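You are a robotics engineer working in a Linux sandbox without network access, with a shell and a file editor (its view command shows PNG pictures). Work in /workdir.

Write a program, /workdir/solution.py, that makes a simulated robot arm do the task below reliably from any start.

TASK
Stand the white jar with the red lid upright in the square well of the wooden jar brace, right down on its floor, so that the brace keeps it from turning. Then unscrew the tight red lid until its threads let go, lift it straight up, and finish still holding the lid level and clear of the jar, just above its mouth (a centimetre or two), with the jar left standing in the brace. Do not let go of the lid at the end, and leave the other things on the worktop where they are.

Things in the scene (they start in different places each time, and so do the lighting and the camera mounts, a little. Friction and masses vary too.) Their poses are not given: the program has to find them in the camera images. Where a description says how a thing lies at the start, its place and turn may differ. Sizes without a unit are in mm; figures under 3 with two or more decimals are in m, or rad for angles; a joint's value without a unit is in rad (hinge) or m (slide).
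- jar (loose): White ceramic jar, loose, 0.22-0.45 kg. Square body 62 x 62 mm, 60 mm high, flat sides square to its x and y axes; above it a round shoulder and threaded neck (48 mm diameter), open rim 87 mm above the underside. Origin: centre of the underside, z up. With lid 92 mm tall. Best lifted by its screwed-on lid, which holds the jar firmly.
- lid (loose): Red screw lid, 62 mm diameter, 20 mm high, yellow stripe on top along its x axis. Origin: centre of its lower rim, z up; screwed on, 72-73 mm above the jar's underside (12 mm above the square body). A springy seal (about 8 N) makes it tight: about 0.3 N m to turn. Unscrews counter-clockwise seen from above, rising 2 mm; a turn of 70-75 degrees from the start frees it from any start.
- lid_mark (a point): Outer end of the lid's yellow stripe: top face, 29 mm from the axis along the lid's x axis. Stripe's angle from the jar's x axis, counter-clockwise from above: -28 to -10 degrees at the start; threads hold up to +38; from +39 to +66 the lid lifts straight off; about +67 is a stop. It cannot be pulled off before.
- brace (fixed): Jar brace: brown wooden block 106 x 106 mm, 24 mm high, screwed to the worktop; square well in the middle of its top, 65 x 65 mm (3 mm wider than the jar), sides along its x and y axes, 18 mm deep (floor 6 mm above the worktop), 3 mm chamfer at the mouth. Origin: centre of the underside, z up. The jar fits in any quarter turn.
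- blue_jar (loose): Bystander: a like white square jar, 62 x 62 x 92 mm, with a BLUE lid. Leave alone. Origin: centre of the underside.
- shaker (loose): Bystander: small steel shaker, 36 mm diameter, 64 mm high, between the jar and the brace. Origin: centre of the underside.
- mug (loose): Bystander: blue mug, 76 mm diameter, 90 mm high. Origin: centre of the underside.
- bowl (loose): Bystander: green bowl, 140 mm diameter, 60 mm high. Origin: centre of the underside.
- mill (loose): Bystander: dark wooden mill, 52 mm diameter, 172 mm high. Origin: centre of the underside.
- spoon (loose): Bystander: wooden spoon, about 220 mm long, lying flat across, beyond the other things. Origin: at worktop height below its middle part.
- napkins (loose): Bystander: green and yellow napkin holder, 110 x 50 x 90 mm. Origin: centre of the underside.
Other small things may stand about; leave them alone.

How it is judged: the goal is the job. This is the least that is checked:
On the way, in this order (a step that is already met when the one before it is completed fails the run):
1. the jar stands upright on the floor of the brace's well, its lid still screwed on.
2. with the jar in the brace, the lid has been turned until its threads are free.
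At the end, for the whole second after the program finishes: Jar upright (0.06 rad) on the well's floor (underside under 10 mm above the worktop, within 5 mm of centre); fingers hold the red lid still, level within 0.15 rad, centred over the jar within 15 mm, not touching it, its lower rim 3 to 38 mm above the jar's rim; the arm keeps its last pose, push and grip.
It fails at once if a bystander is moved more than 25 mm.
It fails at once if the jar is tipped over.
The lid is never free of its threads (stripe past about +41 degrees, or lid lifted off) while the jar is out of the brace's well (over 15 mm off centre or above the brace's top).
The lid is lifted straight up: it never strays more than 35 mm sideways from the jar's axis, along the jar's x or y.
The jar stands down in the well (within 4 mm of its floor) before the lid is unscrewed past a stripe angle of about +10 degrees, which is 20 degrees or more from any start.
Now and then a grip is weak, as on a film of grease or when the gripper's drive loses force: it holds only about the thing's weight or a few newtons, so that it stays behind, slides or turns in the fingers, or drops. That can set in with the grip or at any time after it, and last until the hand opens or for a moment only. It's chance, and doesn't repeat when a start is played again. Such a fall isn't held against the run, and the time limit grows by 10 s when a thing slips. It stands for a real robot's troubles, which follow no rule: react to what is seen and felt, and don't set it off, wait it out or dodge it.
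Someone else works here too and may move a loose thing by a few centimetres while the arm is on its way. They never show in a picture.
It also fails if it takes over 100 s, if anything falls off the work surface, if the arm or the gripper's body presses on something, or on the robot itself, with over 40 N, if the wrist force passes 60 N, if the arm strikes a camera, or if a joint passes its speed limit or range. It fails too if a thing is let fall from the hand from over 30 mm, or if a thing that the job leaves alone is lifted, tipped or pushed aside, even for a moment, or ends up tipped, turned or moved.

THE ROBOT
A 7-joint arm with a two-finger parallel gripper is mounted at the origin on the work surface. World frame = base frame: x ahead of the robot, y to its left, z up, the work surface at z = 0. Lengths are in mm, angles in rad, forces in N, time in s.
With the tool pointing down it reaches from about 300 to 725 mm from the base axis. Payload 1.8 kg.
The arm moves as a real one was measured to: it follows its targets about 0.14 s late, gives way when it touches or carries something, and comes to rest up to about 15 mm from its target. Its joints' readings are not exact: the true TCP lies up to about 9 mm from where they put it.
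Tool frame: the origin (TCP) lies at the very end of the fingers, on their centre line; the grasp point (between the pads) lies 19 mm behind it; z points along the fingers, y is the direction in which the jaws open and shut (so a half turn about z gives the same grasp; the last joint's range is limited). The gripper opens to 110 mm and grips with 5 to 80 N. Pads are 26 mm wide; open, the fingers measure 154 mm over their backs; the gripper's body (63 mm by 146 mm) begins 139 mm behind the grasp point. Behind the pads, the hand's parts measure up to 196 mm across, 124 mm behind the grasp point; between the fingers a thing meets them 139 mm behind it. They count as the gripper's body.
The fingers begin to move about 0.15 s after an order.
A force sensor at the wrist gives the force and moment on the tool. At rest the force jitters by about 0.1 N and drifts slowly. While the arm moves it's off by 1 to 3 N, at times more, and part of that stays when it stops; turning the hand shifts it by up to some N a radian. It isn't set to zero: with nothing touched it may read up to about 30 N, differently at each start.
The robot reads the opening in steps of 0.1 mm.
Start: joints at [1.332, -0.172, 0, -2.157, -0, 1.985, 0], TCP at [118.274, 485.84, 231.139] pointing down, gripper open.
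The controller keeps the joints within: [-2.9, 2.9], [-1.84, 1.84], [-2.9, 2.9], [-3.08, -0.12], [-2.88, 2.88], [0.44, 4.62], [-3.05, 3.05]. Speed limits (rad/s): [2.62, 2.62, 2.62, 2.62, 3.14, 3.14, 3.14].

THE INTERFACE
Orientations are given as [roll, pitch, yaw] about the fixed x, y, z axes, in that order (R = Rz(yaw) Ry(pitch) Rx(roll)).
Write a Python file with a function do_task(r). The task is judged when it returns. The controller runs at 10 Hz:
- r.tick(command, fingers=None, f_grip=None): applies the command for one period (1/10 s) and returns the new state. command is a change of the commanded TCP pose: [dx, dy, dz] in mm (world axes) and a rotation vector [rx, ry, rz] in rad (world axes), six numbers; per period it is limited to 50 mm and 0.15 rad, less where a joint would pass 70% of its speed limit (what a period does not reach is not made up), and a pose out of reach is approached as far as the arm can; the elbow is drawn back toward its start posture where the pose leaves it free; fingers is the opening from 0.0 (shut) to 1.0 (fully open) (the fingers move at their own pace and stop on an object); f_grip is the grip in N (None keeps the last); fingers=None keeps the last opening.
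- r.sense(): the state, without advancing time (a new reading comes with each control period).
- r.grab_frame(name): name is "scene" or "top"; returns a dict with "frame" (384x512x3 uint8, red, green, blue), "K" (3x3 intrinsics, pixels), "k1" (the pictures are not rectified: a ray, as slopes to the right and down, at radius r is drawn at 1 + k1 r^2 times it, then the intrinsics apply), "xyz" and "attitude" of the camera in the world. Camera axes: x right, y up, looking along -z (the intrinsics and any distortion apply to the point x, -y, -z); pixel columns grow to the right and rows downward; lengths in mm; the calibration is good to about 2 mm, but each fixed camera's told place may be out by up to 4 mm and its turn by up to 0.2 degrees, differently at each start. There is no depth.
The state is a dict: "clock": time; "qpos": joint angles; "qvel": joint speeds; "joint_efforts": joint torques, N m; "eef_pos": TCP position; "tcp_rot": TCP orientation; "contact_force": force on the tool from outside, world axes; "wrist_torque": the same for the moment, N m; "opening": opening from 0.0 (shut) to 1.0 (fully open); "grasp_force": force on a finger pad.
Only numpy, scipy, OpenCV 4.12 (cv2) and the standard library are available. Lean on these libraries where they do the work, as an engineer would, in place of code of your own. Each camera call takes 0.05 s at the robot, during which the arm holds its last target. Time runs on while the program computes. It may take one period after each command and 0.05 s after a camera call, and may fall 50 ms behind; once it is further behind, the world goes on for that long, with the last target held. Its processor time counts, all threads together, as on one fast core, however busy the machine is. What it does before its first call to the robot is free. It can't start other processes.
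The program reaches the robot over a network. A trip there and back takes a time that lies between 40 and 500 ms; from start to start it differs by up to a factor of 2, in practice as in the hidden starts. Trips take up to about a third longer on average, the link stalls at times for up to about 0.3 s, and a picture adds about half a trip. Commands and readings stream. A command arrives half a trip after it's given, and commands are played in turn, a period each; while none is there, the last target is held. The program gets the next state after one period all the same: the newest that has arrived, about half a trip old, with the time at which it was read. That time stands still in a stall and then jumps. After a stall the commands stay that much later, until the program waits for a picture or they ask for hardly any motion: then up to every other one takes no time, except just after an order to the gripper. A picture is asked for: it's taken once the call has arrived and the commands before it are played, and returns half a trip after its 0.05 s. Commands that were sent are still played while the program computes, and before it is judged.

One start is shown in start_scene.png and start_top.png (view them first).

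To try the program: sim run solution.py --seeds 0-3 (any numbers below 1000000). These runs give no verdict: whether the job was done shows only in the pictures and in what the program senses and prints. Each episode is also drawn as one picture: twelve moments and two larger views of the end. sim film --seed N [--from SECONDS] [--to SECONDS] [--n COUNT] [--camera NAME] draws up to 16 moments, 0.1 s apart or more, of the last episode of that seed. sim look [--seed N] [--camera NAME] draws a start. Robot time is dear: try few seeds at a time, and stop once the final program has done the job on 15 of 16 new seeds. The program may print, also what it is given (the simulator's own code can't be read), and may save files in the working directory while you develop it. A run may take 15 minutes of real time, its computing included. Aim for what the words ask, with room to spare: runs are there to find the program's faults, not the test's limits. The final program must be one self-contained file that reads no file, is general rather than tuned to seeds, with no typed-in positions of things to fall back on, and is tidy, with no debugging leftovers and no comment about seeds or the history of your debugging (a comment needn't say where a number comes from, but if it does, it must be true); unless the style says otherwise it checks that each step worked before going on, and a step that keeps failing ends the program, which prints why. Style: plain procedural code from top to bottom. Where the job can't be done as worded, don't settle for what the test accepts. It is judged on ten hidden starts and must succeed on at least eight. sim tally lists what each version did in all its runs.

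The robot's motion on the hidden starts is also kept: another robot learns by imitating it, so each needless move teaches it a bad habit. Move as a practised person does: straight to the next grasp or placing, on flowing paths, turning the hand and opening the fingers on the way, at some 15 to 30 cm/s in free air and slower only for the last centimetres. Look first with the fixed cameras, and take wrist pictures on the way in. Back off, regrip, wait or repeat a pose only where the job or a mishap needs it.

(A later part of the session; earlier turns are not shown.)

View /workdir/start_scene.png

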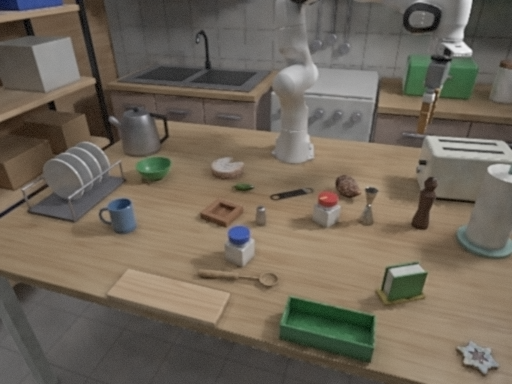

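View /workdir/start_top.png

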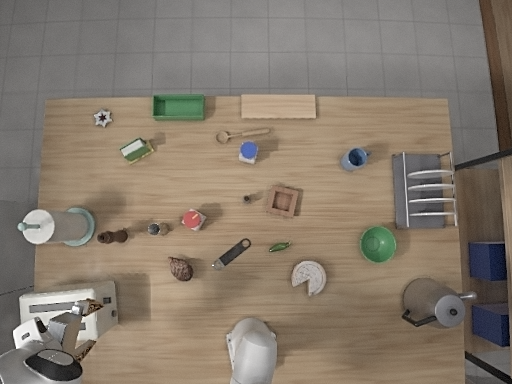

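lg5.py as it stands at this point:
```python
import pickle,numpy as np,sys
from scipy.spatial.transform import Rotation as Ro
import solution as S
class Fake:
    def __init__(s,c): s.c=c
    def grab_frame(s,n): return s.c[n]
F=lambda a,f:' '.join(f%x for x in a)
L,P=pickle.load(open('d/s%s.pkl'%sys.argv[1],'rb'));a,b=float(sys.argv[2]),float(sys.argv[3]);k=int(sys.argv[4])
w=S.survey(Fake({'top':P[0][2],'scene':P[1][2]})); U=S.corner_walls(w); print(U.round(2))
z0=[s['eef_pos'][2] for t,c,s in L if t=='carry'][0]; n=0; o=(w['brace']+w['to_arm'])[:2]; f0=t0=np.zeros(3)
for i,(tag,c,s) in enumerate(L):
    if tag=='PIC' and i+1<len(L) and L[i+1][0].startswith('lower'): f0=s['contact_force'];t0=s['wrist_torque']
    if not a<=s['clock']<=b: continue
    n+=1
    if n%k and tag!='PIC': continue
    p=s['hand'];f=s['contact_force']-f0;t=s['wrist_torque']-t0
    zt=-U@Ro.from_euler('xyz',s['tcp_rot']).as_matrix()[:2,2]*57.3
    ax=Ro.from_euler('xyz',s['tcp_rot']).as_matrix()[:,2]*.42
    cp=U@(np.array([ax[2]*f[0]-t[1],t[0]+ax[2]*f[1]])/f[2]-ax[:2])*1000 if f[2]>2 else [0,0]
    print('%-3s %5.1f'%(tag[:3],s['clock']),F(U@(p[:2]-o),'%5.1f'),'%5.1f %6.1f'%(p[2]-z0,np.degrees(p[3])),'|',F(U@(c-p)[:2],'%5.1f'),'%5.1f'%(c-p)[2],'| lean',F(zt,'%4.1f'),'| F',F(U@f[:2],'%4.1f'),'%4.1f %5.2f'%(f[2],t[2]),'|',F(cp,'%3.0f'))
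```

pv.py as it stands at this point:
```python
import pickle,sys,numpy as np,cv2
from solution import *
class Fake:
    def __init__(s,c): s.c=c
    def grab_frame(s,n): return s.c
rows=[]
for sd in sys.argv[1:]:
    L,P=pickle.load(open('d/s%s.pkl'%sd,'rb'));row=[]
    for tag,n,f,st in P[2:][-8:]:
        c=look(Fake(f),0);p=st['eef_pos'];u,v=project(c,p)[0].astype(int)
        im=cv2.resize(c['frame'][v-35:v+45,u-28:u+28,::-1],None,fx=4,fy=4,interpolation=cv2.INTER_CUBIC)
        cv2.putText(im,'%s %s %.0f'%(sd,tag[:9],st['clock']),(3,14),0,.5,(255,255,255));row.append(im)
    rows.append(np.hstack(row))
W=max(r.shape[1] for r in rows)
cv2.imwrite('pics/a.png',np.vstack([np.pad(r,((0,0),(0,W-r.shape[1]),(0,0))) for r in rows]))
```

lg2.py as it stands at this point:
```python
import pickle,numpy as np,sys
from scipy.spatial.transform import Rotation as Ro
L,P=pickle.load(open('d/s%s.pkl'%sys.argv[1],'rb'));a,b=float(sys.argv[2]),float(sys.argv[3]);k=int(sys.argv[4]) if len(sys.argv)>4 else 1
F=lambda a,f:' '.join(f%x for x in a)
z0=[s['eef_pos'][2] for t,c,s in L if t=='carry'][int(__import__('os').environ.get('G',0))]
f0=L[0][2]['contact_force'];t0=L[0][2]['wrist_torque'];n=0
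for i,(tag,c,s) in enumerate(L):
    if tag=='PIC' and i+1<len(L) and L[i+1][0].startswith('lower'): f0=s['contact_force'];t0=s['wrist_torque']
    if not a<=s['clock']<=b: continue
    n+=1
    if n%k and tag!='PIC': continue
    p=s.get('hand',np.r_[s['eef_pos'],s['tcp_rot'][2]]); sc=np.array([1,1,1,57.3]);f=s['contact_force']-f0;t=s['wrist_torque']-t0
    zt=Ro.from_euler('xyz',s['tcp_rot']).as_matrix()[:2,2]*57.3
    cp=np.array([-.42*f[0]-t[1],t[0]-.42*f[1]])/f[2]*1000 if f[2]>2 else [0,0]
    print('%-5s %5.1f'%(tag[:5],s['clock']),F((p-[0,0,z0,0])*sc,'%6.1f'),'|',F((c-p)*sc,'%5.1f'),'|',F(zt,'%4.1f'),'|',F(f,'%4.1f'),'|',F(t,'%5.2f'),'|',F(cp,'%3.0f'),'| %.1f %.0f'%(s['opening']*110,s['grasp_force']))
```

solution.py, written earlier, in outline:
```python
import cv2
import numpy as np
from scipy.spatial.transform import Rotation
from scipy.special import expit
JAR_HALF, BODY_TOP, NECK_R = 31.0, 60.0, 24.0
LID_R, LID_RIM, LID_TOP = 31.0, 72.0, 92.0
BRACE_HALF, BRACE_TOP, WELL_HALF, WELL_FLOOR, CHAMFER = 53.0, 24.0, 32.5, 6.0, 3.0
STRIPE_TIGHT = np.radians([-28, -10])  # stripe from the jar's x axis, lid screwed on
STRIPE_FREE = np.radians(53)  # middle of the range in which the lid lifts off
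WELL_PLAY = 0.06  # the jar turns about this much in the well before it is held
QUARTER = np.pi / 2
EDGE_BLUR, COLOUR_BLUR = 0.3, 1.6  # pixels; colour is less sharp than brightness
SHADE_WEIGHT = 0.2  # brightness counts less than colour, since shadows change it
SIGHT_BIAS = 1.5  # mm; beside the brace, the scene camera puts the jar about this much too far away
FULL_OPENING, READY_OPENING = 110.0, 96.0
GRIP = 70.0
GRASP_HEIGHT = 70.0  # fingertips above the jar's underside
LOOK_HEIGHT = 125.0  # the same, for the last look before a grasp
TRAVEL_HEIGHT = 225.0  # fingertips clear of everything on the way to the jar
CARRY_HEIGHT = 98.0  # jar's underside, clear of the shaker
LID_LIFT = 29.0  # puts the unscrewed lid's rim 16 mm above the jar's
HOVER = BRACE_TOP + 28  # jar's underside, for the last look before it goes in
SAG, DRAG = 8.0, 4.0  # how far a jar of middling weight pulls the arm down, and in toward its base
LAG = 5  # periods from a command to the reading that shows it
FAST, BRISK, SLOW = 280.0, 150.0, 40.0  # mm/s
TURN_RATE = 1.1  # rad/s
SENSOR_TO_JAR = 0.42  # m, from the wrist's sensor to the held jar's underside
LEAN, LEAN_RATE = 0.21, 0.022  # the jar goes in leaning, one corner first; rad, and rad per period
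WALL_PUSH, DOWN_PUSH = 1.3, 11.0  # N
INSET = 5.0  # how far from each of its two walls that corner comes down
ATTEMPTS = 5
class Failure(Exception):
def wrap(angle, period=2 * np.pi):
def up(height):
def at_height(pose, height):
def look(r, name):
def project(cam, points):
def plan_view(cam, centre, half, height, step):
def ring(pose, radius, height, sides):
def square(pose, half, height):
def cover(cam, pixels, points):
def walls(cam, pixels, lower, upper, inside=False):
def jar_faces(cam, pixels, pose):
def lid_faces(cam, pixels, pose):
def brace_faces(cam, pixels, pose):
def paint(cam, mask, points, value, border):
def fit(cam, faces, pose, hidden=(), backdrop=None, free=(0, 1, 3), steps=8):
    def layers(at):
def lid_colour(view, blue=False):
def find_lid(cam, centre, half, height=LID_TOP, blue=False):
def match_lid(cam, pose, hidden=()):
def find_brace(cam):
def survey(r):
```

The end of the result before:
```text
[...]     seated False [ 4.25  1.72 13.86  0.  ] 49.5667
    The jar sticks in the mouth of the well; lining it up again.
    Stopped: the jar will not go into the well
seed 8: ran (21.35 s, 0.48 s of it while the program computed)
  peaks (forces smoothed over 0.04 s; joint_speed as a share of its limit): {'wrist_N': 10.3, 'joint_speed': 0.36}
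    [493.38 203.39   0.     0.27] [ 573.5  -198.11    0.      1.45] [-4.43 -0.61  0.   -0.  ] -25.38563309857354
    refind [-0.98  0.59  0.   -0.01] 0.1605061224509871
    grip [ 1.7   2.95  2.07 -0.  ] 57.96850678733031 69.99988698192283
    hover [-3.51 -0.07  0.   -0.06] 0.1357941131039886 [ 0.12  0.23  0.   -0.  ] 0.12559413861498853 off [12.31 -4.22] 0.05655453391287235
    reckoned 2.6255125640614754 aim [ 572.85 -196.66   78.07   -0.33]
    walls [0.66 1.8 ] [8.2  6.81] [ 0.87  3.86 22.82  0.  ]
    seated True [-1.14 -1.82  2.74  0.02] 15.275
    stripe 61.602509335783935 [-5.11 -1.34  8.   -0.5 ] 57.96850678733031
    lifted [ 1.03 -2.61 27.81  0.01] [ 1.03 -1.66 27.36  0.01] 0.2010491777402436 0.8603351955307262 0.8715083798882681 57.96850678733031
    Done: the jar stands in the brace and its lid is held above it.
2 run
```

```bash
cd /workdir && python3 lg5.py 4 9.8 25 2 ; python3 lg5.py 8 10.5 15.6 1; python3 pv.py 4 8
```

View /workdir/pics/a.png

```text
[[-0.32 -0.95]
 [ 0.95 -0.32]]
car   9.9  -1.0 -12.4  54.4  -17.1 |  -3.9  11.4   5.6 | lean  7.0  9.3 | F  2.0 -4.1 -6.5 -0.00 |   0   0
PIC  10.4  -2.1 -11.1  49.5  -17.0 |  -2.8  10.1  10.6 | lean  7.2  9.4 | F  0.0  0.0  0.0  0.00 |   0   0
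low  10.6  -2.2 -11.0  49.5  -17.0 |  -2.7  10.3   9.1 | lean  7.2  9.4 | F  0.1 -0.1 -0.1 -0.01 |   0   0
low  10.8  -2.4 -11.0  49.5  -17.0 |  -1.9  11.5   3.2 | lean  7.2  9.4 | F -0.1  0.3  0.1 -0.01 |   0   0
low  11.0  -2.6 -10.9  49.4  -17.0 |  -1.2  12.6  -2.6 | lean  7.2  9.4 | F -0.4  0.1  0.2 -0.00 |   0   0
low  11.2  -2.1  -9.2  47.3  -17.1 |  -1.0  12.2  -6.3 | lean  7.2  9.2 | F -0.1 -0.0  0.5 -0.01 |   0   0
low  11.4  -1.2  -7.6  41.2  -17.3 |  -0.3  12.2  -2.4 | lean  7.2  9.2 | F -0.6 -0.1  0.0 -0.01 |   0   0
low  11.6  -0.4  -6.3  34.7  -17.5 |   2.0  13.9   2.8 | lean  7.2  9.3 | F -0.1  0.8 -0.7 -0.01 |   0   0
low  11.8   0.5  -5.9  31.1  -17.6 |   4.1  16.5   5.0 | lean  7.2  9.4 | F -0.1  0.5 -0.2 -0.01 |   0   0
low  12.0   1.4  -5.1  30.0  -17.8 |   5.3  17.9   5.6 | lean  7.3  9.3 | F -0.7 -0.0  0.6 -0.06 |   0   0
low  12.2   1.8  -3.4  29.5  -18.0 |   5.4  17.6   6.1 | lean  7.5  9.3 | F -1.8 -0.7  0.8 -0.11 |   0   0
low  12.4   1.9  -0.8  28.5  -18.1 |   5.0  15.4   3.0 | lean  7.7  9.2 | F -2.0 -1.2  1.5 -0.14 |   0   0
low  12.6   1.8   0.7  28.1  -18.1 |   4.6  13.9  -0.5 | lean  7.8  9.2 | F -1.9 -0.7  1.7 -0.13 |   0   0
low  12.8   0.8   7.2  25.8  -17.9 |   5.5   7.6  -2.3 | lean  7.5  8.2 | F -0.5 -2.0  3.2  0.02 |  45 -109
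low  13.0  -1.4   8.0  22.1  -17.3 |   8.4   5.3  -1.9 | lean  6.6  7.6 | F -0.5 -2.4  6.3  0.07 |  55 -26
low  13.2  -1.6   8.1  21.4  -17.2 |  10.0   3.8  -4.5 | lean  6.1  7.1 | F -0.6 -3.0  7.9  0.05 |  36  -5
low  13.4  -1.6   7.9  21.1  -17.3 |  11.2   2.4  -6.0 | lean  6.1  6.8 | F -1.3 -3.0  9.5  0.04 |  42  -7
low  13.6  -1.6   7.5  20.8  -17.3 |  12.0   1.1  -6.4 | lean  6.1  6.6 | F -1.4 -3.1 11.3  0.03 |  26  -2
low  13.8  -1.5   6.9  20.6  -17.4 |  12.4   0.1  -5.8 | lean  6.2  6.5 | F -1.5 -2.8 11.6  0.03 |  17 -10
low  14.0  -1.5   6.1  20.4  -17.4 |  12.6  -0.7  -5.1 | lean  6.2  6.4 | F -1.8 -2.9 12.0  0.02 |  21   2
low  14.2  -1.5   5.4  20.3  -17.3 |  12.7  -1.4  -4.4 | lean  6.2  6.3 | F -1.7 -2.5 11.6  0.01 |  22  -5
low  14.4  -0.9   4.5  20.2  -16.1 |  12.4  -1.7  -4.1 | lean  6.1  6.2 | F -1.1 -2.0 11.3 -0.01 |  10 -17
low  14.6  -0.6   4.5  20.2  -15.9 |  12.5  -2.5  -4.0 | lean  6.1  6.1 | F -1.8 -1.5 10.7 -0.09 |  21 -20
low  14.8  -0.3   4.0  20.2  -16.5 |  11.9  -2.7  -4.3 | lean  6.1  6.0 | F -2.4 -1.3 10.3  0.02 |   4 -18
low  15.0  -1.3   3.6  19.9  -18.5 |  11.9  -2.6  -4.7 | lean  6.1  5.9 | F -2.1 -0.9  9.8  0.10 |   7 -28
low  15.2  -1.2   3.4  19.9  -19.7 |  11.1  -2.6  -5.6 | lean  6.1  5.9 | F -2.4 -1.0 10.2  0.11 |  14 -19
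low  15.4  -1.4   3.6  19.8  -19.6 |  10.7  -3.0  -6.1 | lean  6.1  5.8 | F -1.6 -1.4 10.8  0.10 |  16 -10
low  15.6  -1.4   2.9  19.5  -18.2 |  11.0  -2.7  -6.1 | lean  6.0  5.8 | F -0.8 -1.8 11.3 -0.05 |  11  -6
sea  15.8  -1.1   2.8  19.4  -16.6 |  10.8  -3.0  -5.3 | lean  6.0  5.8 | F -1.4 -1.8 11.1 -0.11 |  24  -2
sea  16.0  -1.1   2.9  19.4  -16.1 |   9.4  -4.1   2.6 | lean  6.0  5.7 | F -1.1 -1.5 11.4 -0.12 |  18 -13
sea  16.2  -0.8   2.8  19.5  -16.1 |   6.2  -5.8  17.5 | lean  6.0  5.7 | F -2.0 -1.4 11.0 -0.13 |  21  -6
sea  16.4  -0.8   2.8  19.9  -16.1 |   3.1  -7.7  32.6 | lean  6.0  5.7 | F -0.5 -0.8  5.7 -0.06 |   0 -27
sea  16.6  -0.6   2.8  21.3  -16.2 |   0.6  -9.2  43.5 | lean  5.9  5.6 | F  0.6  1.6 -0.8 -0.02 |   0   0
sea  16.8  -1.5   1.4  29.1  -16.4 |   0.8  -8.2  38.9 | lean  5.7  5.5 | F  0.8  0.4 -0.7 -0.01 |   0   0
sea  17.0  -5.1  -3.2  41.8  -16.6 |   4.4  -3.6  26.3 | lean  5.8  5.7 | F -0.2  0.1  0.2 -0.01 |   0   0
sea  17.2  -8.1  -5.3  53.8  -16.7 |   7.4  -1.5  14.2 | lean  5.9  5.5 | F -0.4  0.4  1.2 -0.02 |   0   0
sea  17.4  -6.5 -13.4  57.7  -16.9 |   5.8   6.6  10.0 | lean  6.2  6.8 | F -0.3 -0.2 -0.3 -0.00 |   0   0
sea  17.6  -0.4 -15.5  59.7  -17.5 |  -0.3   8.7   4.4 | lean  6.5  7.9 | F  0.5  0.5  0.5 -0.00 |   0   0
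sea  17.8   2.0 -13.6  57.9  -17.6 |  -2.7   6.8   2.5 | lean  6.9  8.3 | F  0.4  0.4  0.5 -0.01 |   0   0
PIC  18.4   1.1 -16.3  50.9  -17.5 |  -1.8   9.5   9.2 | lean  7.1  9.1 | F  0.0  0.0  0.0  0.00 |   0   0
low  18.7   1.2 -16.4  50.8  -17.5 |  -2.7  11.7   5.4 | lean  7.2  9.1 | F -0.2  0.2  0.2 -0.01 |   0   0
low  18.9   1.1 -16.4  50.8  -17.5 |  -3.7  14.6   0.2 | lean  7.2  9.1 | F -0.1  0.1  0.2  0.00 |   0   0
low  19.1   0.9 -16.4  49.6  -17.1 |  -4.6  17.9  -3.8 | lean  7.2  9.2 | F -0.4  0.1  0.2 -0.00 |   0   0
low  19.3   0.6 -15.0  45.7  -16.5 |  -5.9  20.9  -5.1 | lean  7.2  9.2 | F -0.1  0.6  0.4  0.00 |   0   0
low  19.5  -0.7 -11.8  39.4  -15.7 |  -5.7  20.5  -1.3 | lean  7.2  9.2 | F -0.6 -0.6 -0.2 -0.00 |   0   0
low  19.7  -1.9  -8.4  34.8  -15.0 |  -1.4  20.1   1.9 | lean  7.2  9.2 | F  0.3 -0.8 -0.3 -0.00 |   0   0
low  19.9  -3.4  -4.2  30.2  -14.1 |   3.1  18.9   5.1 | lean  7.2  9.2 | F  0.6 -1.2  3.0  0.13 |  49  18
low  20.1  -1.9  -0.6  30.2  -13.9 |   4.5  16.9   4.0 | lean  7.2  9.1 | F -0.8 -0.5  1.2  0.01 |   0   0
low  20.3  -0.1   2.3  29.6  -13.9 |   4.2  15.7   4.6 | lean  7.2  9.0 | F -0.2 -0.9  1.7  0.03 |   0   0
low  20.5   1.3   4.2  27.9  -14.0 |   3.6  15.3   6.2 | lean  7.4  9.1 | F -1.7 -0.3  1.0 -0.13 |   0   0
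low  20.7   1.1   6.2  26.5  -14.1 |   3.7  14.2   5.7 | lean  7.5  9.1 | F -1.8 -1.5  1.9 -0.12 |   0   0
low  20.9   1.2   6.4  26.5  -14.1 |   3.4  13.9   1.7 | lean  7.6  9.2 | F -2.3 -2.2  1.5 -0.11 |   0   0
low  21.1   0.9   7.2  26.3  -14.1 |   3.5  13.0  -2.1 | lean  7.6  9.1 | F -1.0 -3.4  2.6 -0.01 |  89 148
low  21.3  -0.5   9.1  23.0  -13.7 |   5.9   9.6  -2.8 | lean  7.2  8.5 | F  0.0 -4.4  8.0  0.11 |  39   7
low  21.5  -0.6   9.2  22.4  -13.5 |   7.4   7.0  -4.8 | lean  6.5  7.7 | F  0.0 -4.6  7.9  0.04 |  27  30
low  21.7  -0.6   9.0  21.8  -13.5 |   8.8   4.8  -6.0 | lean  6.3  7.2 | F -0.8 -4.4 10.0  0.01 |  33  21
low  21.9  -0.5   8.5  21.5  -13.5 |   9.7   2.9  -6.2 | lean  6.2  7.0 | F -1.2 -4.0 11.9 -0.03 |  23  11
low  22.1  -0.3   8.2  21.3  -13.6 |  10.0   1.2  -5.5 | lean  6.2  6.7 | F -2.2 -3.1 11.9 -0.07 |  31  -6
low  22.3  -0.1   8.0  21.2  -13.6 |   9.7  -0.3  -4.8 | lean  6.1  6.5 | F -2.5 -2.5 11.6 -0.11 |  26 -14
low  22.5  -0.0   7.9  21.2  -13.6 |   9.1  -1.5  -4.4 | lean  6.1  6.3 | F -3.0 -2.0 11.0 -0.15 |  36 -15
low  22.7  -0.2   7.8  21.0  -13.0 |   8.9  -2.4  -4.4 | lean  6.0  6.1 | F -1.8 -1.8 11.1 -0.14 |  17 -11
low  22.9  -0.2   7.3  20.9  -12.0 |   8.9  -2.5  -4.4 | lean  6.0  6.0 | F -1.6 -1.5  9.8 -0.13 |  14 -23
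low  23.1  -0.1   6.9  20.7  -12.1 |   8.8  -2.7  -4.9 | lean  6.0  6.0 | F -1.8 -1.3 10.2 -0.11 |  18 -24
low  23.3  -0.4   4.8  20.2  -13.6 |   8.9  -1.3  -4.7 | lean  6.0  6.1 | F -3.3 -2.4 10.2  0.00 |  31  -6
low  23.5  -1.0   3.7  19.9  -15.2 |   8.4  -1.0  -5.0 | lean  6.0  6.1 | F -3.4 -1.9 10.1 -0.00 |  25   5
low  23.8  -1.1   3.7  19.9  -15.8 |   7.4  -1.5  -5.6 | lean  6.0  6.0 | F -2.8 -1.9 10.4  0.09 |  21   4
low  23.9  -1.4   3.8  19.8  -15.2 |   7.2  -2.0  -5.8 | lean  6.0  5.9 | F -1.7 -2.0 10.3 -0.01 |  24  -3
low  24.1  -1.3   3.5  19.6  -13.1 |   7.7  -2.4  -5.8 | lean  6.0  5.9 | F -1.0 -1.8 10.9 -0.09 |  30  -6
sea  24.3  -1.2   3.5  19.6  -12.1 |   7.0  -2.8  -2.5 | lean  5.9  5.8 | F -0.8 -1.8 11.1 -0.10 |  17  -3
sea  24.6  -1.1   3.6  19.6  -12.1 |   4.8  -4.0   9.9 | lean  5.9  5.7 | F -1.3 -1.6 10.8 -0.11 |  26  -6
sea  24.7  -1.1   3.6  19.7  -12.1 |   1.9  -5.6  25.4 | lean  5.9  5.7 | F -1.2 -1.2  8.6 -0.11 |  32 -16
sea  24.9  -1.0   3.5  20.5  -12.3 |  -0.8  -6.9  39.5 | lean  5.9  5.6 | F  0.2 -0.5  0.8 -0.01 |   0   0
[[-0.12 -0.99]
 [ 0.99 -0.12]]
PIC  10.8  -6.4  -7.9  48.4  -22.7 |   2.2   6.8  11.6 | lean  8.0  9.2 | F  0.0  0.0  0.0  0.00 |   0   0
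low  10.9  -6.5  -7.8  48.4  -22.7 |   2.3   7.1  10.2 | lean  8.1  9.2 | F  0.1 -0.5  0.1  0.00 |   0   0
low  11.0  -6.7  -7.8  48.4  -22.7 |   2.5   7.9   7.3 | lean  8.1  9.2 | F -0.4 -0.1  0.2  0.01 |   0   0
low  11.0  -6.7  -7.8  48.4  -22.7 |   2.6   8.6   4.4 | lean  8.1  9.2 | F -0.4 -0.1  0.2  0.01 |   0   0
low  11.2  -7.0  -7.7  48.4  -22.6 |   2.9   9.3   1.5 | lean  8.1  9.2 | F -0.0 -0.3  0.1  0.00 |   0   0
low  11.3  -7.0  -7.7  48.4  -22.6 |   3.0  10.1  -1.4 | lean  8.1  9.2 | F -0.0 -0.0  0.0  0.00 |   0   0
low  11.4  -7.0  -7.7  48.4  -22.6 |   3.0  11.1  -4.2 | lean  8.1  9.2 | F -0.1 -0.4  0.0  0.01 |   0   0
low  11.6  -7.9  -7.5  48.2  -22.6 |   3.9  12.0  -6.5 | lean  8.2  9.2 | F  0.1 -0.1  0.4  0.01 |   0   0
low  11.7  -9.5  -6.5  47.8  -22.5 |   6.0  11.8  -7.1 | lean  8.4  9.1 | F  0.2 -0.0  0.3  0.00 |   0   0
low  11.7 -10.4  -5.8  47.2  -22.3 |   8.4  12.5  -7.3 | lean  8.5  9.0 | F -0.2 -0.0  0.8  0.00 |   0   0
low  11.8 -11.4  -4.4  44.9  -21.8 |  10.9  12.6  -5.7 | lean  8.7  8.9 | F -0.1 -0.1  0.7 -0.00 |   0   0
low  11.9 -11.5  -3.6  42.2  -21.4 |  12.5  13.4  -3.6 | lean  8.7  8.9 | F -0.2  0.2 -0.1  0.01 |   0   0
low  12.1 -11.3  -2.9  38.2  -20.7 |  13.8  14.1  -0.4 | lean  8.7  8.9 | F  0.2  0.8 -0.8  0.00 |   0   0
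low  12.2 -11.2  -2.3  34.4  -20.0 |  15.2  15.0   2.8 | lean  8.7  9.0 | F -0.5 -0.6  0.5 -0.00 |   0   0
low  12.2 -11.2  -2.0  32.4  -19.5 |  16.7  16.3   4.2 | lean  8.7  9.0 | F  0.4 -0.1  0.3 -0.00 |   0   0
low  12.3 -11.0  -1.9  31.0  -19.2 |  17.2  16.8   5.7 | lean  8.7  9.0 | F -0.8 -0.6  0.2  0.00 |   0   0
low  12.5  -9.8  -0.8  30.1  -19.0 |  16.7  16.4   6.5 | lean  8.7  9.0 | F -0.1  0.0  0.5  0.00 |   0   0
low  12.6  -8.2   0.8  30.0  -19.0 |  15.8  15.5   6.7 | lean  8.7  8.9 | F -0.4 -0.4 -0.2  0.00 |   0   0
low  12.6  -7.1   2.2  29.8  -19.0 |  15.4  14.8   6.9 | lean  8.7  8.8 | F -0.4 -1.1  0.8  0.02 |   0   0
low  12.8  -6.0   2.8  29.1  -19.0 |  15.0  14.4   7.6 | lean  8.8  8.9 | F -1.0 -1.8  1.5  0.04 |   0   0
low  12.8  -5.7   2.9  28.8  -19.0 |  15.4  14.2   7.8 | lean  8.8  9.0 | F -0.9 -2.1  1.6  0.04 |   0   0
low  13.0  -4.9   3.1  28.5  -18.9 |  14.9  13.7   6.1 | lean  8.9  9.2 | F -1.1 -2.2  1.5  0.06 |   0   0
low  13.1  -4.8   3.2  28.5  -18.8 |  14.9  13.2   4.1 | lean  9.0  9.2 | F -1.2 -2.3  1.5  0.05 |   0   0
low  13.2  -4.6   3.3  28.7  -18.7 |  14.9  12.6   2.0 | lean  9.0  9.3 | F -1.7 -2.4  1.7  0.05 |   0   0
low  13.2  -4.6   3.4  28.7  -18.7 |  14.9  12.1  -0.1 | lean  9.0  9.3 | F -1.6 -3.1  1.4  0.05 |   0   0
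low  13.4  -4.4   3.5  28.8  -18.6 |  14.8  11.5  -2.2 | lean  9.1  9.4 | F -1.9 -3.1  1.9  0.05 |   0   0
low  13.4  -4.3   3.6  28.9  -18.6 |  14.7  10.9  -4.2 | lean  9.2  9.4 | F -1.9 -2.8  2.1  0.04 |  66  47
low  13.5  -3.1   4.3  28.4  -18.5 |  13.4   9.7  -5.7 | lean  8.9  9.4 | F -1.1 -3.0  3.3  0.07 | -68 -40
low  13.6  -1.2   5.5  26.6  -18.3 |  11.4   7.6  -6.0 | lean  8.5  9.1 | F -1.8 -4.2  5.3  0.11 |  16 -26
low  13.8   0.6   4.2  22.6  -17.8 |   9.4   7.3  -3.9 | lean  7.5  8.6 | F -2.2 -5.5  4.8  0.11 |  75  66
low  13.9   1.2   3.4  20.8  -17.7 |   8.8   6.7  -4.1 | lean  7.0  8.1 | F -1.3 -4.8  4.3  0.07 |   9  37
low  13.9   1.2   3.3  20.0  -17.8 |   8.8   5.4  -5.3 | lean  6.8  7.9 | F -2.0 -4.5  5.2 -0.00 |  54  27
low  14.0   1.1   3.2  19.2  -17.8 |   8.9   4.2  -6.5 | lean  6.6  7.6 | F -1.5 -4.9  5.3 -0.02 |  19  61
low  14.1   1.0   3.1  18.3  -17.9 |   9.0   3.0  -7.6 | lean  6.5  7.4 | F -1.5 -4.7  5.6 -0.02 |  15  52
low  14.3   0.9   2.8  16.4  -17.9 |   9.2   2.1  -7.6 | lean  6.4  7.3 | F -1.4 -3.9  5.8 -0.04 |   4  -1
low  14.4   0.6   2.5  14.3  -17.9 |   8.8   0.9  -7.3 | lean  6.3  7.2 | F -2.2 -4.1  7.0 -0.01 |  41   8
low  14.5   0.4   1.8  13.7  -17.9 |   8.4   0.0  -8.1 | lean  6.3  7.1 | F -1.5 -3.7  7.6 -0.01 |  14   6
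low  14.6   0.4   1.9  13.5  -17.9 |   7.9  -1.5  -9.1 | lean  6.2  6.9 | F -1.8 -4.0  8.4 -0.01 |  26  26
low  14.6   0.3   1.7  13.3  -17.9 |   7.3  -2.9  -9.9 | lean  6.2  6.8 | F -1.3 -3.7  9.0 -0.01 |  -2  14
low  14.8   0.2   1.6  13.0  -17.9 |   6.8  -4.2 -10.3 | lean  6.2  6.6 | F -1.6 -3.4  9.6 -0.02 |  10   5
low  14.9   0.3   1.7  12.7  -17.9 |   6.1  -5.8 -10.5 | lean  6.1  6.4 | F -1.8 -3.8 11.5  0.02 |  -4   2
low  14.9   0.5   2.7  12.2  -17.9 |   5.0  -8.3  -9.8 | lean  5.8  5.8 | F -2.3 -4.6 13.8  0.06 |   1   7
low  15.0   0.6   3.1  11.7  -17.9 |   4.0 -10.2  -8.3 | lean  5.4  5.2 | F -1.7 -4.8 14.1  0.07 | -18   5
low  15.1   0.6   2.8  10.4  -18.1 |   3.0 -11.4  -6.0 | lean  4.2  3.6 | F -2.6 -3.8 11.5  0.04 |  -3 -18
low  15.3   0.2   1.5   8.8  -18.2 |   2.1 -11.6  -4.1 | lean  2.9  2.1 | F -2.8 -2.9 10.7  0.01 |  21 -22
tur  15.3   3.6   2.5   7.9  -18.2 |  -0.7  -9.2  -1.5 | lean  2.3  1.4 | F -2.7 -2.9 10.6 -0.02 |  28  -5
tur  15.5   2.9   1.8   7.5  -18.3 |   0.2  -6.2   0.2 | lean  1.7  0.7 | F -1.1 -1.7 10.6 -0.05 | -32 -26
tur  15.6   2.6   1.7   7.4  -18.3 |   0.4  -4.5   1.4 | lean  1.4  0.3 | F -1.4 -0.6 10.3 -0.06 | -22 -57
```

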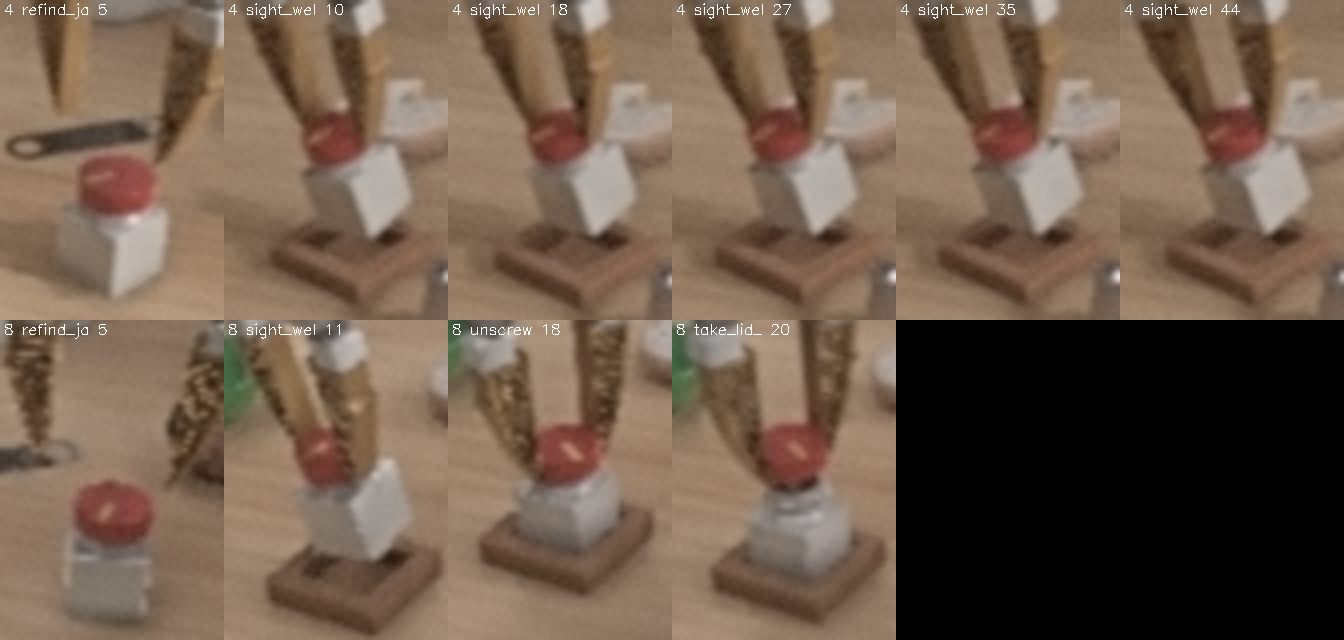

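```bash
cd /workdir && cat > v14.py <<'P'
import pickle,sys,numpy as np,cv2
from solution import *
np.set_printoptions(precision=1,suppress=True,linewidth=220,sign=' ',floatmode='fixed')
class Fake:
    def __init__(s,c): s.c=c
    def grab_frame(s,n): return s.c[n] if n in s.c else s.c
rows=[]
for sd in sys.argv[1:]:
    L,P=pickle.load(open('d/s%s.pkl'%sd,'rb'))
    w=survey(Fake({'top':P[0][2],'scene':P[1][2]}))
    g=[L[i][2] for i in range(1,len(L)) if L[i][0].endswith('carry') and L[i][0]!=L[i-1][0]][-1];z0=g['eef_pos'][2]
    load=Rotation.from_euler('xyz',g['tcp_rot']).inv().apply([0,0,-z0])
    H=lambda s:np.r_[s['eef_pos']+Rotation.from_euler('xyz',s['tcp_rot']).apply(load),s['tcp_rot'][2]]
    print('grasp force min',min(s['grasp_force'] for t,c,s in L if t=='carry'))
    row=[]
    for tag,n,f,st in [p for p in P if p[0]=='sight_well'][:4]:
        c=look(Fake(f),0); h=out_of_sight({'state':st},w); now=H(st)
        ex=w['jar']+now-H(g); ex[2]=now[2]
        ax=Rotation.from_euler('xyz',st['tcp_rot']).apply(load); ex=np.r_[ex,np.cross([0,0,-1],ax/np.linalg.norm(ax))[:2]]
        sc=np.array([1,1,1,57.3,57.3,57.3])
        a,e=fit(c,jar_faces,ex,h,w['scene'],steps=15); b,e2=fit(c,jar_faces,a,h,w['scene'],free=(0,1,3,4,5),steps=20)
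        print(sd,(ex*sc)[3:],(a-ex)*sc,round(e,3),(b-ex)*sc,round(e2,3))
        u,v=project(c,ex[:3])[0].astype(int); K=9
        im=cv2.resize(c['frame'][v-42:v+22,u-28:u+22,::-1],None,fx=K,fy=K,interpolation=cv2.INTER_CUBIC)
        for p,col in((ex,(255,0,0)),(b,(0,255,0))):
            for pts in(square(p,31,0),square(p,31,60),ring(p,31,92,20)):
                cv2.polylines(im,[((project(c,pts)-[u-28,v-42]+.5)*K).astype(np.int32)],True,col,1)
        row.append(im)
    rows.append(np.hstack(row))
W=max(r.shape[1] for r in rows)
cv2.imwrite('pics/a.png',np.vstack([np.pad(r,((0,0),(0,W-r.shape[1]),(0,0))) for r in rows]))
P
python3 v14.py 4 8 0 14; python3 lg2.py 4 6 10.5 2 | cut -c1-150
```

View /workdir/pics/a.png

```text
grasp force min 69.83722602934904
4 [-18.2  10.3   6.5] [ 7.8  6.5  0.0  1.3  0.0  0.0] 0.149 [ 4.9  9.4  0.0 -0.7  4.8  2.1] 0.125
4 [-18.6  10.2   6.3] [ 4.3  4.4  0.0 -1.9  0.0  0.0] 0.149 [ 2.8  8.6  0.0 -4.4  6.3  0.4] 0.119
4 [-15.0  10.2   6.3] [ 4.9  4.8  0.0 -5.5  0.0  0.0] 0.154 [ 5.2  9.6  0.0 -8.2  7.1 -1.8] 0.126
4 [-11.4  10.2   6.4] [ 4.3  4.9  0.0 -9.8  0.0  0.0] 0.153 [  3.5   9.2   0.0 -12.2   6.4  -0.3] 0.129
grasp force min 69.99945302730339
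8 [-6.3  9.5  7.9] [-3.4 -0.2  0.0 -3.6  0.0  0.0] 0.138 [-3.9  0.4  0.0 -4.4  0.9  0.1] 0.134
grasp force min 69.92749091314383
0 [ 12.8   4.1   9.0] [-2.0  0.2  0.0 -0.9  0.0  0.0] 0.2 [-3.1  3.6  0.0 -2.5  5.2  0.6] 0.166
0 [ 15.3   3.8   8.3] [-5.8  0.2  0.0 -3.4  0.0  0.0] 0.194 [-8.7  3.7  0.0 -4.0  6.2  2.3] 0.138
0 [ 19.8   4.9   8.9] [-5.6 -3.7  0.0  3.5  0.0  0.0] 0.205 [-13.7   2.5   0.0  -4.3   6.3   5.4] 0.151
0 [ 13.1   5.0   8.8] [-8.0 -2.8  0.0  6.0  0.0  0.0] 0.241 [-18.6   2.7   0.0  -4.8   6.3   9.0] 0.155
grasp force min 69.99692525638238
14 [13.4 -7.7  5.6] [ 0.5 -3.8  0.0  1.1  0.0  0.0] 0.146 [-1.6 -3.7  0.0  0.5 -0.1  3.0] 0.144
14 [11.2 -9.4  4.6] [-0.2 -4.3  0.0  1.7  0.0  0.0] 0.138 [-2.8 -4.9  0.0  1.6 -0.6  4.0] 0.139
14 [ 9.9 -9.3  4.6] [-0.6 -4.4  0.0  2.8  0.0  0.0] 0.13 [-3.1 -4.5  0.0  2.3 -0.2  3.8] 0.133
close   6.1  511.9  132.8    4.3  -29.0 |  -2.3   1.8  -3.3  -1.1 | -0.2 -0.9 |  0.7  1.1 -0.9 |  0.11 -0.13  0.05 |   0   0 | 96.0 0
close   6.3  510.9  132.2    0.5  -29.0 |  -2.0   2.4   0.5  -1.0 | -0.3 -0.9 |  0.4  0.5 -0.1 |  0.09 -0.11  0.05 |   0   0 | 96.0 0
close   6.5  510.8  132.5    0.3  -29.0 |  -1.8   2.1   0.7  -1.0 | -0.3 -0.8 |  0.7  0.6  0.2 |  0.09 -0.14  0.05 |   0   0 | 96.0 0
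close   6.7  510.5  133.0    0.1  -29.0 |  -1.6   1.6   0.9  -1.1 | -0.4 -0.8 |  0.6  0.9  0.1 |  0.09 -0.13  0.05 |   0   0 | 96.0 0
close   6.9  511.1  134.1    0.1  -29.0 |  -2.2   0.5   0.9  -1.1 | -0.3 -0.6 |  1.9  3.8  2.8 |  0.97 -0.42  0.05 | -139 -226 | 60.6 2
carry   7.1  511.4  134.6    0.0  -29.0 |  -2.5   0.0   2.5  -1.1 | -0.2 -0.5 |  0.9  0.8  1.7 |  0.04 -0.17  0.05 |   0   0 | 57.4 70
carry   7.3  511.4  134.7   -0.0  -29.0 |  -2.5  -0.1  20.5  -1.0 | -0.2 -0.5 |  1.1  0.9  2.6 | -0.03 -0.14  0.06 | -116 -149 | 57.4 70
carry   7.5  511.4  134.8   -0.0  -29.0 |  -2.5  -0.2  55.0  -1.0 | -0.2 -0.4 |  1.0  0.5  2.2 | -0.19 -0.12  0.07 | -126 -178 | 57.4 70
carry   7.7  509.7  134.2    1.5  -29.1 |  -1.3  -3.0  87.0  -0.8 | -0.5 -0.4 |  0.8  0.4 -5.5 |  0.07 -0.20  0.05 |   0   0 | 57.4 70
carry   7.9  505.3  135.2   19.9  -29.1 |  -1.6 -31.0  84.9   0.4 | -1.2 -0.3 |  0.7  2.3 -6.3 |  0.10 -0.14  0.05 |   0   0 | 57.4 70
carry   8.1  506.9  137.1   59.2  -29.2 | -11.4 -80.5  46.9   2.5 | -1.1  0.1 |  1.1  1.0 -4.3 |  0.21 -0.22  0.05 |   0   0 | 57.4 70
carry   8.3  506.2  125.2   87.7  -29.5 | -19.1 -117.8  18.3   4.9 | -0.7  0.4 |  0.9  3.5 -3.4 |  0.31 -0.07  0.05 |   0   0 | 57.4 70
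carry   8.5  505.0   80.9   96.4  -27.9 | -26.4 -122.9   9.6   5.4 | -0.7  0.3 | -2.0  1.1 -4.7 |  0.23 -0.25  0.04 |   0   0 | 54.5 70
carry   8.7  495.0   24.7   92.5  -26.1 | -24.8 -115.9  13.6   5.7 | -1.3  0.1 |  1.2  1.1 -5.0 | -0.01 -0.21  0.05 |   0   0 | 54.3 70
carry   8.9  485.4  -19.0   92.0  -24.3 | -23.3 -118.6  12.7   5.9 | -1.7  0.4 |  1.0  3.3 -5.0 |  0.14 -0.25  0.05 |   0   0 | 54.3 70
carry   9.1  467.0  -74.3   93.1  -21.6 |  -8.8 -86.5  -1.1   4.2 | -3.5  1.9 |  0.1 -0.7 -2.7 | -0.09 -0.28  0.05 |   0   0 | 54.3 70
carry   9.3  454.2 -123.4   97.3  -19.4 |   3.7 -39.2 -24.7   2.0 | -4.7  4.7 |  1.0  0.6 -2.7 | -0.41 -0.37  0.07 |   0   0 | 54.3 70
carry   9.5  450.2 -156.7   91.4  -18.0 |   7.7  -5.9 -29.4   0.7 | -4.9  7.0 |  1.0 -1.3 -2.9 | -0.74 -0.39  0.09 |   0   0 | 54.3 70
carry   9.7  445.7 -165.0   71.7  -17.4 |  12.1   2.4 -11.7   0.1 | -5.9  9.0 |  0.1 -0.6 -3.6 | -0.74 -0.44  0.09 |   0   0 | 54.3 70
carry   9.9  445.8 -162.7   54.4  -17.1 |  12.0   0.1   5.6  -0.2 | -6.6  9.6 |  1.0 -0.2 -4.9 | -0.66 -0.60  0.06 |   0   0 | 54.3 70
PIC    10.4  447.4 -162.0   49.5  -17.0 |  10.5  -0.6  10.6  -0.3 | -6.6  9.8 |  0.0  0.0  0.0 |  0.00  0.00  0.00 |   0   0 | 54.3 70
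```

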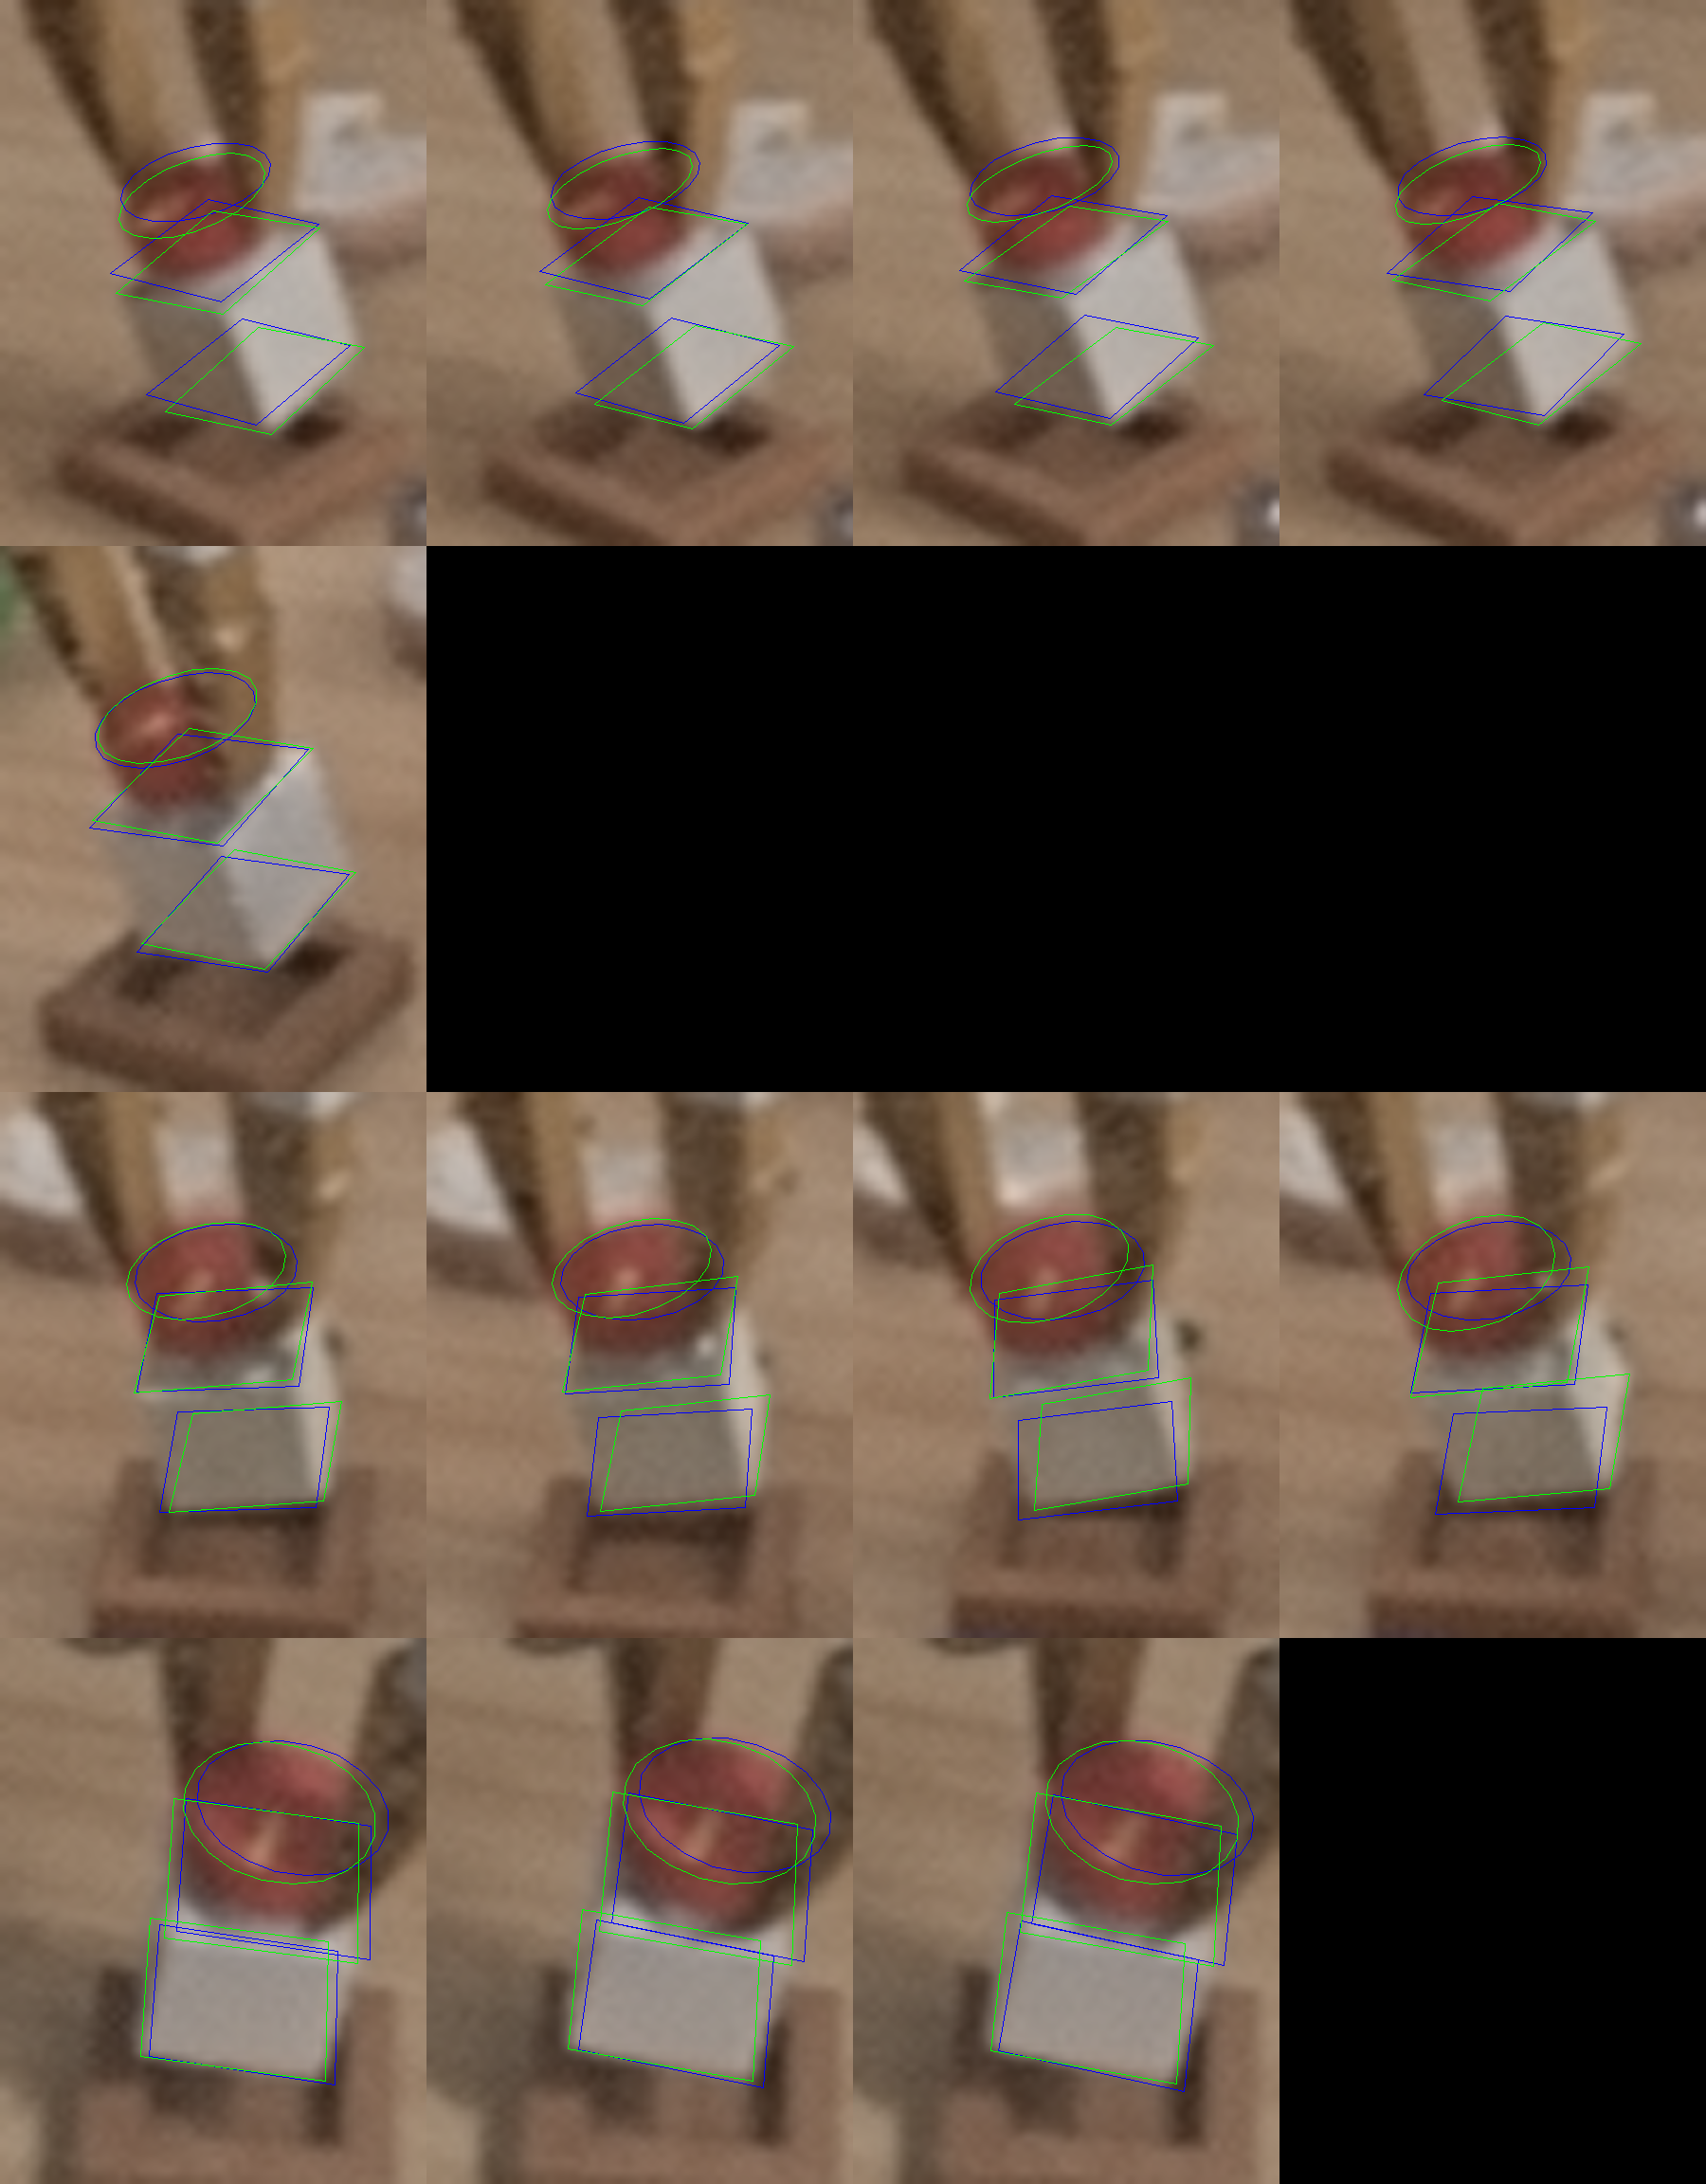

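```bash
cd /workdir && python3 - <<'P'
import pickle,numpy as np
for sd in list(range(17)):
    L,P=pickle.load(open('d/s%d.pkl'%sd,'rb'));o=[];last=None
    for t,c,s in L:
        v=s['opening']*110
        if v<63 and (last is None or abs(v-last)>.5): o.append('%s@%.1f:%.1f/%.0f'%(t[:4],s['clock'],v,s['grasp_force']));last=v
    print(sd,' '.join(o))
P
sim tally | tail -5; python3 lg2.py 0 6.5 10.6 2 | cut -c1-150
```

```text
0 clos@7.1:57.6/70
1 clos@7.8:60.6/6 clos@7.8:58.3/70
2 clos@6.2:57.7/70
3 clos@7.6:58.4/74
4 clos@6.9:60.6/2 clos@7.0:57.4/70 carr@8.5:54.5/70
5 clos@8.8:58.3/71
6 clos@6.0:58.1/70 lowe@10.7:55.3/71
7 clos@7.5:58.3/70 pick@7.9:59.2/14 pick@8.4:56.8/13 pick@8.5:6.7/0 open@8.6:1.2/0 open@8.7:0.5/0 open@9.1:29.4/0 clos@14.6:55.7/70
8 clos@6.9:58.0/70
9 clos@8.6:58.3/73
10 clos@9.3:58.3/70
11 clos@8.1:58.0/70
12 clos@9.7:58.2/70
13 clos@8.3:57.9/70
14 clos@9.0:58.2/70
15 clos@7.0:57.6/70
16 clos@8.6:58.3/70
version 8, dev.py: 4 runs, on seeds 0,5,8,14; peak wrist force 10 N, highest fall 1 mm, largest shift of a thing to be left alone 0 mm
version 9, dev.py: 6 runs, on seeds 4-5,8-9,15-16; peak wrist force 9 N, highest fall 0 mm, largest shift of a thing to be left alone 0 mm
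version 10, probe.py: 3 runs, on seeds 4,8,10; peak wrist force 9 N, highest fall 1 mm, largest shift of a thing to be left alone 0 mm
version 11, dev.py: 2 runs, on seeds 4,8; peak wrist force 10 N, highest fall 2 mm, largest shift of a thing to be left alone 0 mm
The program as it stands hasn't run.
close   6.7  433.3  236.9   -0.8  -42.3 |   0.1   3.0  -0.2  -1.0 | -0.1 -0.8 |  0.6 -1.8  0.3 |  0.04  0.00  0.05 |   0   0 | 96.0 0
close   6.9  433.2  237.1   -0.8  -42.3 |   0.2   2.9  -0.2  -1.0 | -0.1 -0.8 |  0.4 -2.0  0.5 |  0.04  0.01  0.05 |   0   0 | 94.5 0
close   7.1  435.9  239.1    0.0  -42.3 |  -2.5   0.9  -1.0  -1.0 |  0.4 -0.5 |  1.7 -1.2 -0.0 |  0.18 -0.30  0.07 |   0   0 | 57.6 70
carry   7.3  435.9  239.0    0.0  -42.3 |  -2.5   1.0   6.5  -1.0 |  0.4 -0.5 |  1.6 -0.9 -0.2 |  0.28 -0.34  0.06 |   0   0 | 57.6 70
carry   7.5  435.9  239.0   -0.0  -42.3 |  -2.5   0.9  35.0  -1.0 |  0.4 -0.5 |  1.8 -1.4  0.1 |  0.24 -0.36  0.07 |   0   0 | 57.6 70
carry   7.7  436.0  239.0    0.0  -42.3 |  -2.6   0.8  70.9  -1.0 |  0.4 -0.5 |  1.5 -1.3 -0.7 |  0.20 -0.28  0.07 |   0   0 | 57.6 70
carry   7.9  432.1  236.9    5.4  -42.4 |   3.6  -8.0  93.5  -0.0 | -0.4 -0.9 |  1.0 -1.4 -4.6 |  0.03  0.03  0.05 |   0   0 | 57.6 70
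carry   8.1  432.3  238.1   39.1  -42.4 |  11.5 -48.5  66.9   3.3 | -0.8 -0.9 |  0.5 -1.9 -2.7 |  0.11 -0.05  0.06 |   0   0 | 57.6 70
carry   8.3  434.3  236.7   74.8  -42.6 |  19.6 -96.1  31.2   7.7 | -0.5 -0.5 |  1.7 -0.7 -2.7 |  0.21 -0.00  0.04 |   0   0 | 57.6 70
carry   8.5  440.1  213.5   95.7  -40.5 |  23.9 -121.9  10.4   9.8 | -0.5 -0.1 | -0.3 -0.1 -2.2 |  0.26  0.10  0.04 |   0   0 | 57.6 70
carry   8.7  454.5  165.2   97.1  -37.0 |  19.6 -122.5   9.0  10.4 | -0.7  0.1 |  0.9 -3.2 -2.5 |  0.02 -0.10  0.05 |   0   0 | 57.6 70
carry   8.9  464.6  110.9   94.0  -33.1 |  19.6 -117.2  12.0  10.7 | -1.1 -0.0 |  1.0 -3.2 -3.8 | -0.05 -0.09  0.05 |   0   0 | 57.6 70
carry   9.1  471.9   63.8   93.3  -29.0 |  20.6 -110.0   8.3   9.9 | -1.3  0.3 | -0.2 -2.3 -2.3 |  0.12 -0.17  0.04 |   0   0 | 57.6 70
carry   9.3  472.1   12.6   95.9  -24.7 |  22.9 -71.0 -11.8   6.6 | -2.4  1.6 |  0.7 -2.1 -3.7 | -0.17 -0.09  0.03 |   0   0 | 57.6 70
carry   9.4  476.2  -27.1   99.8  -21.5 |  18.8 -31.5 -32.9   3.5 | -3.6  3.3 |  0.8 -2.4 -1.4 | -0.41 -0.21  0.04 |   0   0 | 57.6 70
carry   9.7  485.4  -61.9   87.7  -18.9 |   9.6   3.3 -27.2   1.0 | -5.6  4.0 |  1.8 -2.7 -2.8 | -0.55 -0.52  0.03 |   0   0 | 57.6 70
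carry   9.9  484.3  -62.1   64.3  -18.4 |  10.8   3.4  -4.3   0.4 | -7.9  3.8 |  0.6 -0.7 -4.8 | -0.31 -0.55  0.02 |   0   0 | 57.6 70
PIC    10.5  486.1  -60.9   51.4  -18.3 |   9.0   2.2   8.7   0.3 | -8.5  3.8 |  0.0  0.0  0.0 |  0.00  0.00  0.00 |   0   0 | 57.6 70
```

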